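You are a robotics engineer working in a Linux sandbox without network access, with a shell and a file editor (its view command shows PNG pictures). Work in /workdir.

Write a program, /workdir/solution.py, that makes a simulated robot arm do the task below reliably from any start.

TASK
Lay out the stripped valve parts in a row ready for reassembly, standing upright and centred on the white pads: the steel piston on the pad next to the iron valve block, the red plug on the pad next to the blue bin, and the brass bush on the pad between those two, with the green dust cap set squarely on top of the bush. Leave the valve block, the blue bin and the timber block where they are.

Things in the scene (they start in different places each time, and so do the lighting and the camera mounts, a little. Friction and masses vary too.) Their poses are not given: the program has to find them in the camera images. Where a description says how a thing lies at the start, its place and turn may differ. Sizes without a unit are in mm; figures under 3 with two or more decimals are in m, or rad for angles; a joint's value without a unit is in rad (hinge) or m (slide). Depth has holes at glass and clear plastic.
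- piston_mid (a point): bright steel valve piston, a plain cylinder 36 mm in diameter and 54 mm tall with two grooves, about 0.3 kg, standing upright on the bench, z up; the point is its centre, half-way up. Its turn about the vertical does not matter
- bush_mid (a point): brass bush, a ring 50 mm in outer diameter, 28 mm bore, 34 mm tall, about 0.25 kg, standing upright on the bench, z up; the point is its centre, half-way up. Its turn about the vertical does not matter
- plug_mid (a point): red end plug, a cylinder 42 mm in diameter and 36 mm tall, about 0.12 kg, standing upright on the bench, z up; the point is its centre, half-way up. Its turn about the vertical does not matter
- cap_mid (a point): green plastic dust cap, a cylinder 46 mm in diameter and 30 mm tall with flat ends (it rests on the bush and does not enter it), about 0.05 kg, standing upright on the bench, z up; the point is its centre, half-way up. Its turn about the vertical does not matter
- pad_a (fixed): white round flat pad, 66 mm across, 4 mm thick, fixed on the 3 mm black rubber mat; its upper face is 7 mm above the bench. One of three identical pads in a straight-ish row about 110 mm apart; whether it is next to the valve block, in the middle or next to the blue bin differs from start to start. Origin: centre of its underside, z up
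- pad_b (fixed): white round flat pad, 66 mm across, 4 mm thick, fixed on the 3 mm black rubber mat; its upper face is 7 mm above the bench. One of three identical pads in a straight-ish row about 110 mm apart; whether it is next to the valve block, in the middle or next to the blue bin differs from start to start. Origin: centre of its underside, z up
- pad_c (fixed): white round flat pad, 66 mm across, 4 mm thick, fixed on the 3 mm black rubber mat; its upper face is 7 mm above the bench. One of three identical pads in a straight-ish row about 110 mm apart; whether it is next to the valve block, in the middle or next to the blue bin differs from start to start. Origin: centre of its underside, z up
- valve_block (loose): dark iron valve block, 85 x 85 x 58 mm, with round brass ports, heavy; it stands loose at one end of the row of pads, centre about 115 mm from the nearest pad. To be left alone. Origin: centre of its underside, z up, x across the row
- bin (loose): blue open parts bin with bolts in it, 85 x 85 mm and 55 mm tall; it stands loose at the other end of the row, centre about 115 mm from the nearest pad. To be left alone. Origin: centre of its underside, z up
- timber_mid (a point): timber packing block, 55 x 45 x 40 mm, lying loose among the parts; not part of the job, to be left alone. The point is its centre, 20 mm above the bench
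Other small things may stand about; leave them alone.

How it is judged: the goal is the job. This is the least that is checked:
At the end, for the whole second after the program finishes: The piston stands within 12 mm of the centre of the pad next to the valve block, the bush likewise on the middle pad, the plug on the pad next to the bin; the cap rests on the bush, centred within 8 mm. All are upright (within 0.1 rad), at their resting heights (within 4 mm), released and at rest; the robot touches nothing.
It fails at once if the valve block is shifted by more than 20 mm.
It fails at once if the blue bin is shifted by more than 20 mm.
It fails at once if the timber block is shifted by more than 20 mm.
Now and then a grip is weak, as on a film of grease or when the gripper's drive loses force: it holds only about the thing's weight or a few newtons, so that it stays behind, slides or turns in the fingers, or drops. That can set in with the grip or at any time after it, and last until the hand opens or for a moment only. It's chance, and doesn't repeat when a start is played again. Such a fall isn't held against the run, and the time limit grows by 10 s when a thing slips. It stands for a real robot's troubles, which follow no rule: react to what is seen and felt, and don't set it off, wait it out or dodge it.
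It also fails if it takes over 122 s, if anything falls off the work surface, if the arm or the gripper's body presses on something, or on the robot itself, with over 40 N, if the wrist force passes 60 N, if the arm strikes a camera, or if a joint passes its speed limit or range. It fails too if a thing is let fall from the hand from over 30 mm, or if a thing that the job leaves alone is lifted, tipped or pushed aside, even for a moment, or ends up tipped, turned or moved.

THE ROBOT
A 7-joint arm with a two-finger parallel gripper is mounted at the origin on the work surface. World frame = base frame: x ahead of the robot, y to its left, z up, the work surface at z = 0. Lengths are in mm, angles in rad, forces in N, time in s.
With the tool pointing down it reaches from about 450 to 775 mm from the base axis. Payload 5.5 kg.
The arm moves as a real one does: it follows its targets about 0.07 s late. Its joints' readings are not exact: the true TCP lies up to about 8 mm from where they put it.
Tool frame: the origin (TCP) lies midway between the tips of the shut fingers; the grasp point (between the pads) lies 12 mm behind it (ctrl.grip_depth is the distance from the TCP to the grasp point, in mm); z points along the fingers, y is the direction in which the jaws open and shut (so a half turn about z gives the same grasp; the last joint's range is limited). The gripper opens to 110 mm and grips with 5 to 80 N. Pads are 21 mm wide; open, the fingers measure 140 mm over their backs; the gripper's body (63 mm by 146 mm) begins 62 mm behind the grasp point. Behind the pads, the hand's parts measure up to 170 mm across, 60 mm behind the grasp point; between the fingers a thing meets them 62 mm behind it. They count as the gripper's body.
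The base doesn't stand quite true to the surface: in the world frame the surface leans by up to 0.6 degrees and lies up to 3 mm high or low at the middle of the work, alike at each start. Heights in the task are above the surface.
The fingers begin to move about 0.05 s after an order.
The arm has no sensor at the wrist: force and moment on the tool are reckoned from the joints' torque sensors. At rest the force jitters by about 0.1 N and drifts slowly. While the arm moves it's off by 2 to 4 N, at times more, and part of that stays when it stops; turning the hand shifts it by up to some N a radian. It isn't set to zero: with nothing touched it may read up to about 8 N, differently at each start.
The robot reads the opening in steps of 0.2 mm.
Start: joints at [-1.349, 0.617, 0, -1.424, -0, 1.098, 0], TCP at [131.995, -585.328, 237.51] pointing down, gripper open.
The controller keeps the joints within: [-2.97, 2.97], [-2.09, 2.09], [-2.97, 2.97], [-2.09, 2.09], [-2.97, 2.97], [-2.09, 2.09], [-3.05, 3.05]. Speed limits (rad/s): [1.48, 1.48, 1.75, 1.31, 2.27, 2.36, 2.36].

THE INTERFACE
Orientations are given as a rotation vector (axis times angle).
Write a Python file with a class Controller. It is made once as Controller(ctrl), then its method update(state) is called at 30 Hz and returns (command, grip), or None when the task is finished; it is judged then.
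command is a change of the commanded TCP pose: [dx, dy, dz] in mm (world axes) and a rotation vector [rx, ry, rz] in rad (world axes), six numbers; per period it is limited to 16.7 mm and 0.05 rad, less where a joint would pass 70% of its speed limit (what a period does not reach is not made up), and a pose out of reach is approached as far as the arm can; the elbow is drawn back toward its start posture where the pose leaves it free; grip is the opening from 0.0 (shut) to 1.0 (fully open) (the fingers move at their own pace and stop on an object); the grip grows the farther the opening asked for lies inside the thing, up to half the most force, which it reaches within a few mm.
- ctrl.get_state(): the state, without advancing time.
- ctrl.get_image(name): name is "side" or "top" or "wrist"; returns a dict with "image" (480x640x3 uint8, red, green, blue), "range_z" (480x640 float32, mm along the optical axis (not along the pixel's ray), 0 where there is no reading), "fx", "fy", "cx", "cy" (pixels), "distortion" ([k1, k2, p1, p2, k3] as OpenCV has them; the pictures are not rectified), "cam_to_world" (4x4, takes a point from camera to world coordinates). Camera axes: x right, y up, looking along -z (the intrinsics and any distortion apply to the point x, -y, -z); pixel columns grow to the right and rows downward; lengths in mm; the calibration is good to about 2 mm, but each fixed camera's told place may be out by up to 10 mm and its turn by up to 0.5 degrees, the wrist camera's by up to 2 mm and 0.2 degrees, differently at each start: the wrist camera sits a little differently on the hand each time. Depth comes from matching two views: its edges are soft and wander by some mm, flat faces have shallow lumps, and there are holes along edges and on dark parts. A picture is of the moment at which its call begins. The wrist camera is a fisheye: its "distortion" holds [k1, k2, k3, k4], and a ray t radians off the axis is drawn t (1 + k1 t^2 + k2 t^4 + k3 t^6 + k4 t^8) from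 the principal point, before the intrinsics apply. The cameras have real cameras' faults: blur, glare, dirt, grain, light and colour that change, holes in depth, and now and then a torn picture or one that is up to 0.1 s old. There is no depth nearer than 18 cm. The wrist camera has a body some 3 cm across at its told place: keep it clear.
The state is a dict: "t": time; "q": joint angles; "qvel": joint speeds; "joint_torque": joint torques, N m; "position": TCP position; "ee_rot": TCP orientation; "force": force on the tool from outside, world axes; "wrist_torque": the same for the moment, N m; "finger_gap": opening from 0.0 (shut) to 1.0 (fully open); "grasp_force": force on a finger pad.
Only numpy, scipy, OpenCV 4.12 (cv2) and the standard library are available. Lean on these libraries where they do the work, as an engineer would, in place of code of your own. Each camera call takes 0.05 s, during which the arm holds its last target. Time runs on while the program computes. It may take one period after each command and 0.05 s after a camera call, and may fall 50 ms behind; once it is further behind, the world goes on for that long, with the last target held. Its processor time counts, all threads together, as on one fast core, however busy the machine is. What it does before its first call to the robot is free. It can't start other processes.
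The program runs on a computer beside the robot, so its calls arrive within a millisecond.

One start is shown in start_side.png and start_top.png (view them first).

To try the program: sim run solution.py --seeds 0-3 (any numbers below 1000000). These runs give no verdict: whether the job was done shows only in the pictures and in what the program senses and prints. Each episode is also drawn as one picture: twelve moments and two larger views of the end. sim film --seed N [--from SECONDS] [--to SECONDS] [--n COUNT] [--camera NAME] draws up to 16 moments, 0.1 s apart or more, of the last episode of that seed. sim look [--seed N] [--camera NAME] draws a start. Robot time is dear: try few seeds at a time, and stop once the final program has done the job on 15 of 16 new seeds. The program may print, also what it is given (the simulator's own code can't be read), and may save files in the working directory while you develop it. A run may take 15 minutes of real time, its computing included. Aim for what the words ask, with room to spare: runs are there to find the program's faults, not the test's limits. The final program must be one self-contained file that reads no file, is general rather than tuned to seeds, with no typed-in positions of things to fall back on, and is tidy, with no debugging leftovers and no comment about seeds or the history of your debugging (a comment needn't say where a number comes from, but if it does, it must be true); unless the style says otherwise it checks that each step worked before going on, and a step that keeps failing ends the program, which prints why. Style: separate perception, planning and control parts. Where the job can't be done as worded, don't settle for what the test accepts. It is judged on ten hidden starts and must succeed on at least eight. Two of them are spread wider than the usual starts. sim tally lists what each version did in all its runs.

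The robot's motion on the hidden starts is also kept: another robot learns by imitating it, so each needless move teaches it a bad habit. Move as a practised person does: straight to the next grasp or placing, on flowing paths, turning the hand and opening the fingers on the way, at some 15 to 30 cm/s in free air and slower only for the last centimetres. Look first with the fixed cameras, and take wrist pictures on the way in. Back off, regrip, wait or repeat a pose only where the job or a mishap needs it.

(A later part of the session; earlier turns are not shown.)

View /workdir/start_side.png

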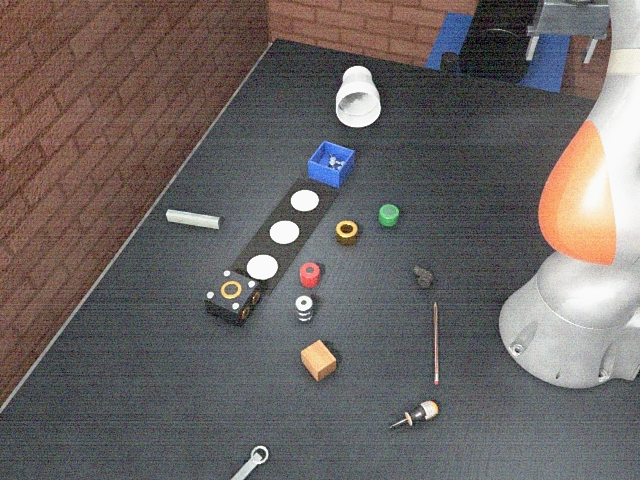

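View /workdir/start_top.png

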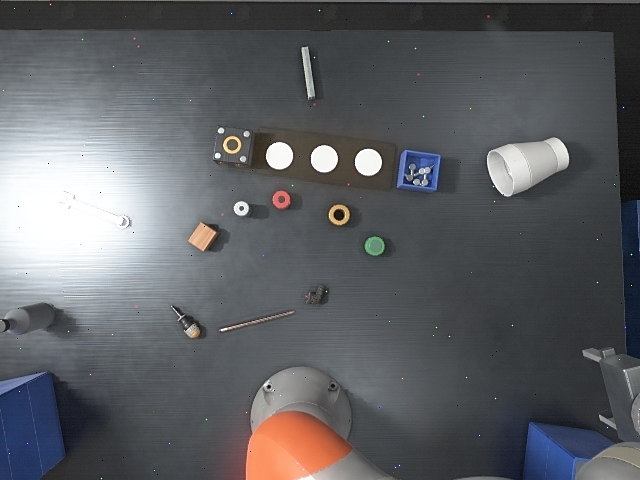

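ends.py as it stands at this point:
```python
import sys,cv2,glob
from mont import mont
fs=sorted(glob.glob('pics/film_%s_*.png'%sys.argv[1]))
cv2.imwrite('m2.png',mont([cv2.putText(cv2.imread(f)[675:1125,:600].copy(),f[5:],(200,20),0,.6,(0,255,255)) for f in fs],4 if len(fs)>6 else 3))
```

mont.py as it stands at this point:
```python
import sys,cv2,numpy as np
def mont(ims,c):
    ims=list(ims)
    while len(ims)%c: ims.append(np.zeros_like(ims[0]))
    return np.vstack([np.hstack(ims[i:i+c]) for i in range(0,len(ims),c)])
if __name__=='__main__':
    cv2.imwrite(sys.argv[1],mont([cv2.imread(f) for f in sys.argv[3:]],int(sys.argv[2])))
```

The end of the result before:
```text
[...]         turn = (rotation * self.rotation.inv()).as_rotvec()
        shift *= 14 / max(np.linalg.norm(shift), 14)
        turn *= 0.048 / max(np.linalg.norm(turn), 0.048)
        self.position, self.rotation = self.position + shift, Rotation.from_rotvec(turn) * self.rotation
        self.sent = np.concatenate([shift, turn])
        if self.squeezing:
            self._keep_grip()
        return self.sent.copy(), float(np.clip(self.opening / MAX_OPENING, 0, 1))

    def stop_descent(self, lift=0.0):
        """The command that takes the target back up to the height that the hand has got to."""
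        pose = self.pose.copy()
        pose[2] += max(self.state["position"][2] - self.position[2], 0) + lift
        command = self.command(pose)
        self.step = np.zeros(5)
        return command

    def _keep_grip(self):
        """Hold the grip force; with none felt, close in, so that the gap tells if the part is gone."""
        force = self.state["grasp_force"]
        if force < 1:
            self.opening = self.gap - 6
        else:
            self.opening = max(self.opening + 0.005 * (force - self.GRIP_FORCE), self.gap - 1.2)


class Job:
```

```bash
cd /workdir; rm -rf logs/*; md5sum solution.py; sim run solution.py --seeds 200-207; python3 ends.py $(ls -t pics | head -1 | cut -d_ -f2)
```

View /workdir/m2.png

```text
fd157e9ea819b8f2f1aab2c1a3e67748  solution.py
seed 200: ran (22.47 s)
  peaks (forces smoothed over 0.04 s; joint_speed as a share of its limit): {'wrist_N': 12.68, 'joint_speed': 0.61}
seed 201: ran (22.55 s, 0.05 s of it while the program computed)
  peaks (forces smoothed over 0.04 s; joint_speed as a share of its limit): {'wrist_N': 13.2, 'joint_speed': 0.6}
seed 202: ran (22.9 s)
  peaks (forces smoothed over 0.04 s; joint_speed as a share of its limit): {'wrist_N': 11.75, 'joint_speed': 0.6}
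seed 203: ran (22.06 s, 0.06 s of it while the program computed)
  peaks (forces smoothed over 0.04 s; joint_speed as a share of its limit): {'wrist_N': 15.34, 'joint_speed': 0.62}
seed 204: ran (25.1 s)
  peaks (forces smoothed over 0.04 s; joint_speed as a share of its limit): {'wrist_N': 14.05, 'joint_speed': 0.55}
seed 205: ran (25.57 s, 0.05 s of it while the program computed)
  peaks (forces smoothed over 0.04 s; joint_speed as a share of its limit): {'wrist_N': 13.1, 'joint_speed': 0.6}
seed 206: ran (21.32 s, 0.05 s of it while the program computed)
  peaks (forces smoothed over 0.04 s; joint_speed as a share of its limit): {'wrist_N': 18.57, 'joint_speed': 0.61}
seed 207: ran (23.24 s, 0.11 s of it while the program computed)
  peaks (forces smoothed over 0.04 s; joint_speed as a share of its limit): {'wrist_N': 19.58, 'joint_speed': 0.54}
seed 200 drawn, picture: /workdir/pics/film_47_200.png
seed 201 drawn, picture: /workdir/pics/film_47_201.png
seed 202 drawn, picture: /workdir/pics/film_47_202.png
seed 203 drawn, picture: /workdir/pics/film_47_203.png
seed 204 drawn, picture: /workdir/pics/film_47_204.png
seed 205 drawn, picture: /workdir/pics/film_47_205.png
seed 206 drawn, picture: /workdir/pics/film_47_206.png
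seed 207 drawn, picture: /workdir/pics/film_47_207.png
8 run
```

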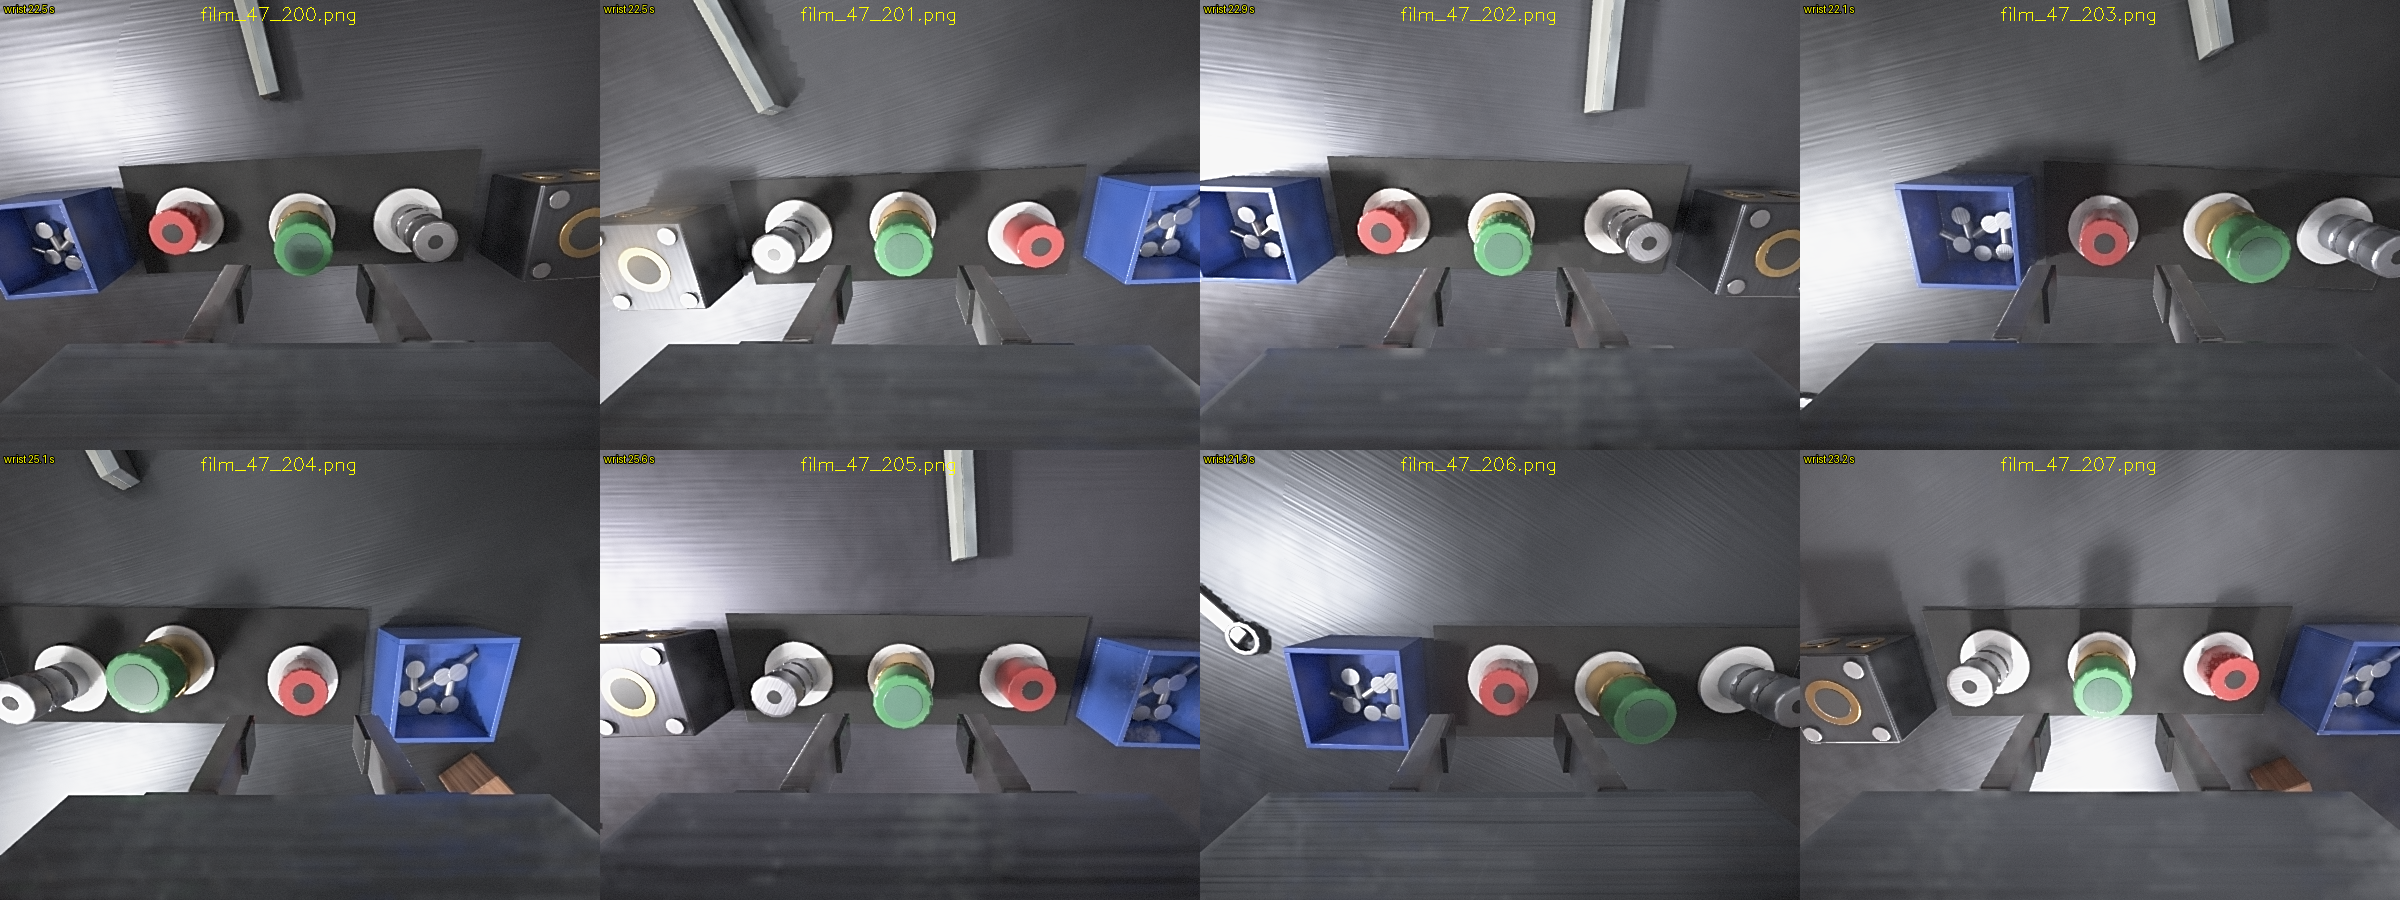

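```bash
cd /workdir; sim run solution.py --seeds 115-122; N=$(ls -t pics | head -1 | cut -d_ -f2); python3 ends.py $N; python3 - $N <<'E'
import sys,glob,cv2,numpy as np
from mont import mont
ims=[]
for f in sorted(glob.glob('pics/film_47_*'))+sorted(glob.glob('pics/film_%s_*'%sys.argv[1])):
    a=cv2.imread(f);g=lambda x:cv2.cvtColor(x,cv2.COLOR_BGR2GRAY)
    s,e=g(a[:225,:300]),g(a[450:675,900:]);ims.append(cv2.resize(np.dstack([e,e,s])[40:210,40:240],None,fx=2.4,fy=2.4,interpolation=cv2.INTER_CUBIC))
cv2.imwrite('m.png',mont(ims,4))
E
```

View /workdir/m2.png

View /workdir/m.png

```text
seed 115: ran (21.92 s, 0.06 s of it while the program computed)
  peaks (forces smoothed over 0.04 s; joint_speed as a share of its limit): {'wrist_N': 14.82, 'joint_speed': 0.57}
seed 116: ran (23.03 s)
  peaks (forces smoothed over 0.04 s; joint_speed as a share of its limit): {'wrist_N': 17.13, 'joint_speed': 0.6}
seed 117: ran (24.57 s, 0.06 s of it while the program computed)
  peaks (forces smoothed over 0.04 s; joint_speed as a share of its limit): {'wrist_N': 15.98, 'joint_speed': 0.62}
  printed:
    8.7 s: bush: slipped out of the fingers
seed 118: ran (25.48 s)
  peaks (forces smoothed over 0.04 s; joint_speed as a share of its limit): {'wrist_N': 14.0, 'joint_speed': 0.61}
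  printed:
    7.9 s: piston: slipped out of the fingers
seed 119: ran (21.4 s)
  peaks (forces smoothed over 0.04 s; joint_speed as a share of its limit): {'wrist_N': 13.38, 'joint_speed': 0.62}
seed 120: ran (25.17 s)
  peaks (forces smoothed over 0.04 s; joint_speed as a share of its limit): {'wrist_N': 20.39, 'joint_speed': 0.54}
seed 121: ran (26.87 s, 0.05 s of it while the program computed)
  peaks (forces smoothed over 0.04 s; joint_speed as a share of its limit): {'wrist_N': 14.34, 'joint_speed': 0.56}
seed 122: ran (22.37 s)
  peaks (forces smoothed over 0.04 s; joint_speed as a share of its limit): {'wrist_N': 12.38, 'joint_speed': 0.58}
seed 115 drawn, picture: /workdir/pics/film_55_115.png
seed 116 drawn, picture: /workdir/pics/film_55_116.png
seed 117 drawn, picture: /workdir/pics/film_55_117.png
seed 118 drawn, picture: /workdir/pics/film_55_118.png
seed 119 drawn, picture: /workdir/pics/film_55_119.png
seed 120 drawn, picture: /workdir/pics/film_55_120.png
seed 121 drawn, picture: /workdir/pics/film_55_121.png
seed 122 drawn, picture: /workdir/pics/film_55_122.png
8 run
```

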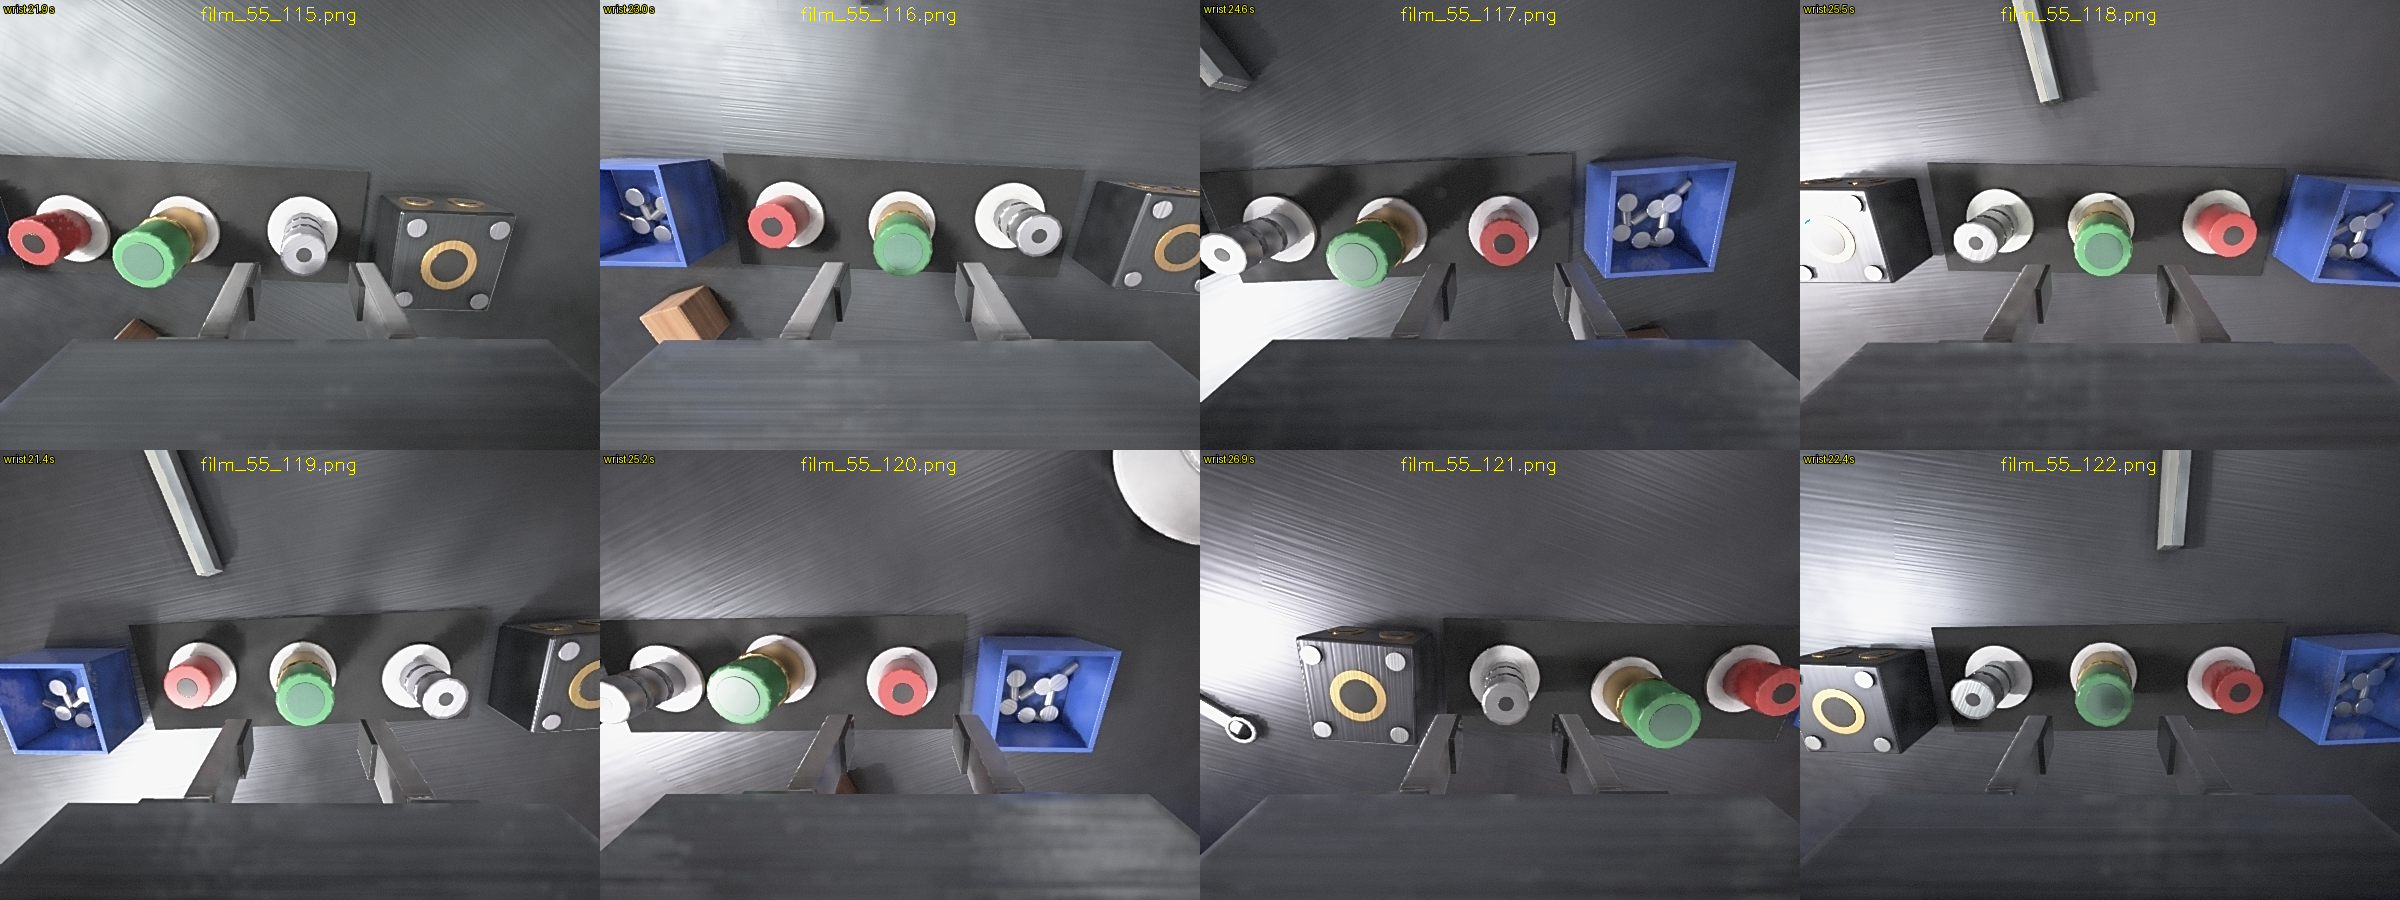

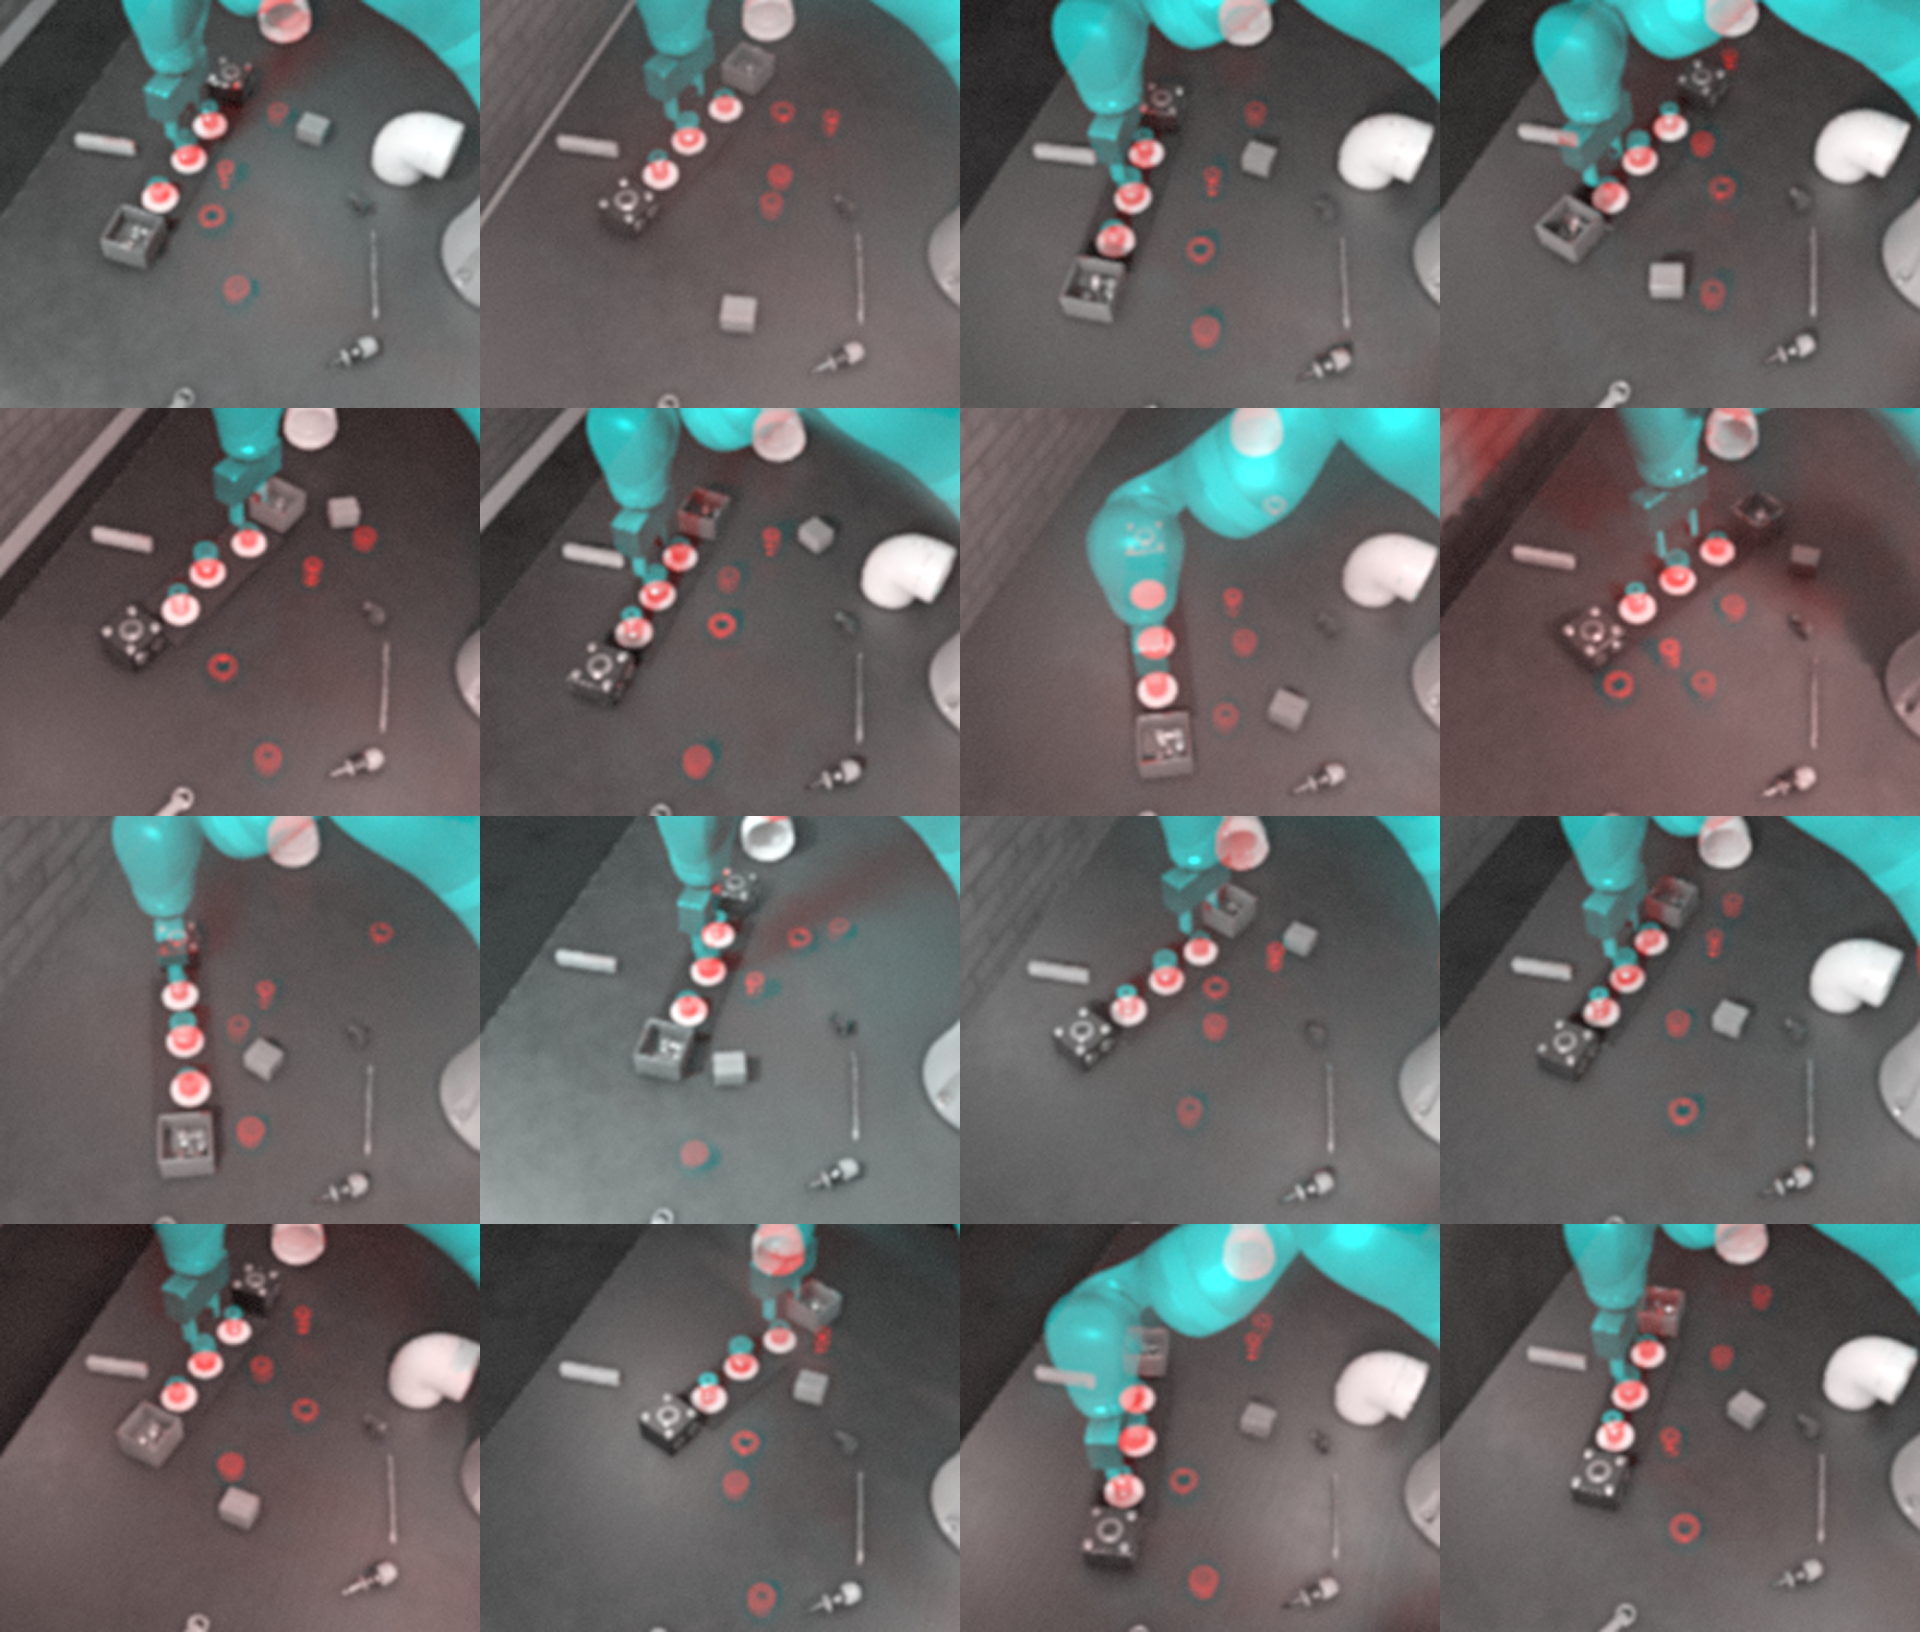

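```bash
cd /workdir; mkdir -p dev; mv *.py *.sh tip.txt m.png m2.png data logs dev/ 2>/dev/null; mv dev/solution.py .; rm -rf __pycache__; md5sum solution.py; wc -l solution.py; grep -nE "open\(|seed|debug|print" solution.py; sim tally | tail -25; ls
```

```text
fd157e9ea819b8f2f1aab2c1a3e67748  solution.py
1249 solution.py
916:                print(f"{self.arm.state['t']:.1f} s: {mishap}")
1248:            print(f"Stopped: {reason}")
version 1, grab.py: 1 runs, on seeds 0; peak wrist force 0 N, highest fall 0 mm, largest shift of a thing to be left alone 0 mm
version 2, grab.py: 11 runs, on seeds 1-11; peak wrist force 0 N, highest fall 0 mm, largest shift of a thing to be left alone 0 mm
version 3, exp1.py: 1 runs, on seeds 2; peak wrist force 32 N, highest fall 0 mm, largest shift of a thing to be left alone 0 mm
version 4, dev.py: 5 runs, on seeds 0,12-15; peak wrist force 19 N, highest fall 5 mm, largest shift of a thing to be left alone 0 mm
version 5, dev.py: 1 runs, on seeds 13; peak wrist force 17 N, highest fall 0 mm, largest shift of a thing to be left alone 0 mm
version 6, dev.py: 1 runs, on seeds 2; peak wrist force 10 N, highest fall 0 mm, largest shift of a thing to be left alone 0 mm
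version 7, dev.py: 1 runs, on seeds 16; peak wrist force 15 N, highest fall 0 mm, largest shift of a thing to be left alone 0 mm
version 8, dev.py: 8 runs, on seeds 20-27; peak wrist force 21 N, highest fall 0 mm, largest shift of a thing to be left alone 0 mm
version 9, dev.py: 4 runs, on seeds 30-33; peak wrist force 70 N, highest fall 41 mm, largest shift of a thing to be left alone 0 mm
version 10, dev.py: 3 runs, on seeds 30-32; peak wrist force 57 N, highest fall 616 mm, largest shift of a thing to be left alone 1 mm
version 11, dev.py: 3 runs, on seeds 33-35; peak wrist force 13 N, highest fall 50 mm, largest shift of a thing to be left alone 0 mm
version 12, solution.py as it stands: 16 runs, on seeds 115-122,200-207; peak wrist force 20 N, highest fall 6 mm, largest shift of a thing to be left alone 0 mm
dev
pics
solution.py
start_side.png
start_top.png
```

```bash
cd /workdir; grep -oE "^\s*(def|class) \w+" solution.py | sed 's/^ *//' | sort | uniq -d; for n in $(grep -oE "def \w+" solution.py | cut -c5- | sort -u); do [ $(grep -cw $n solution.py) -lt 2 ] && echo unused $n; done; grep -n "FALLEN\|^# ====" solution.py
```

```text
def __init__
unused update
73:# ======================================================================== perception
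521:# ======================================================================== planning
778:# ======================================================================== control
```

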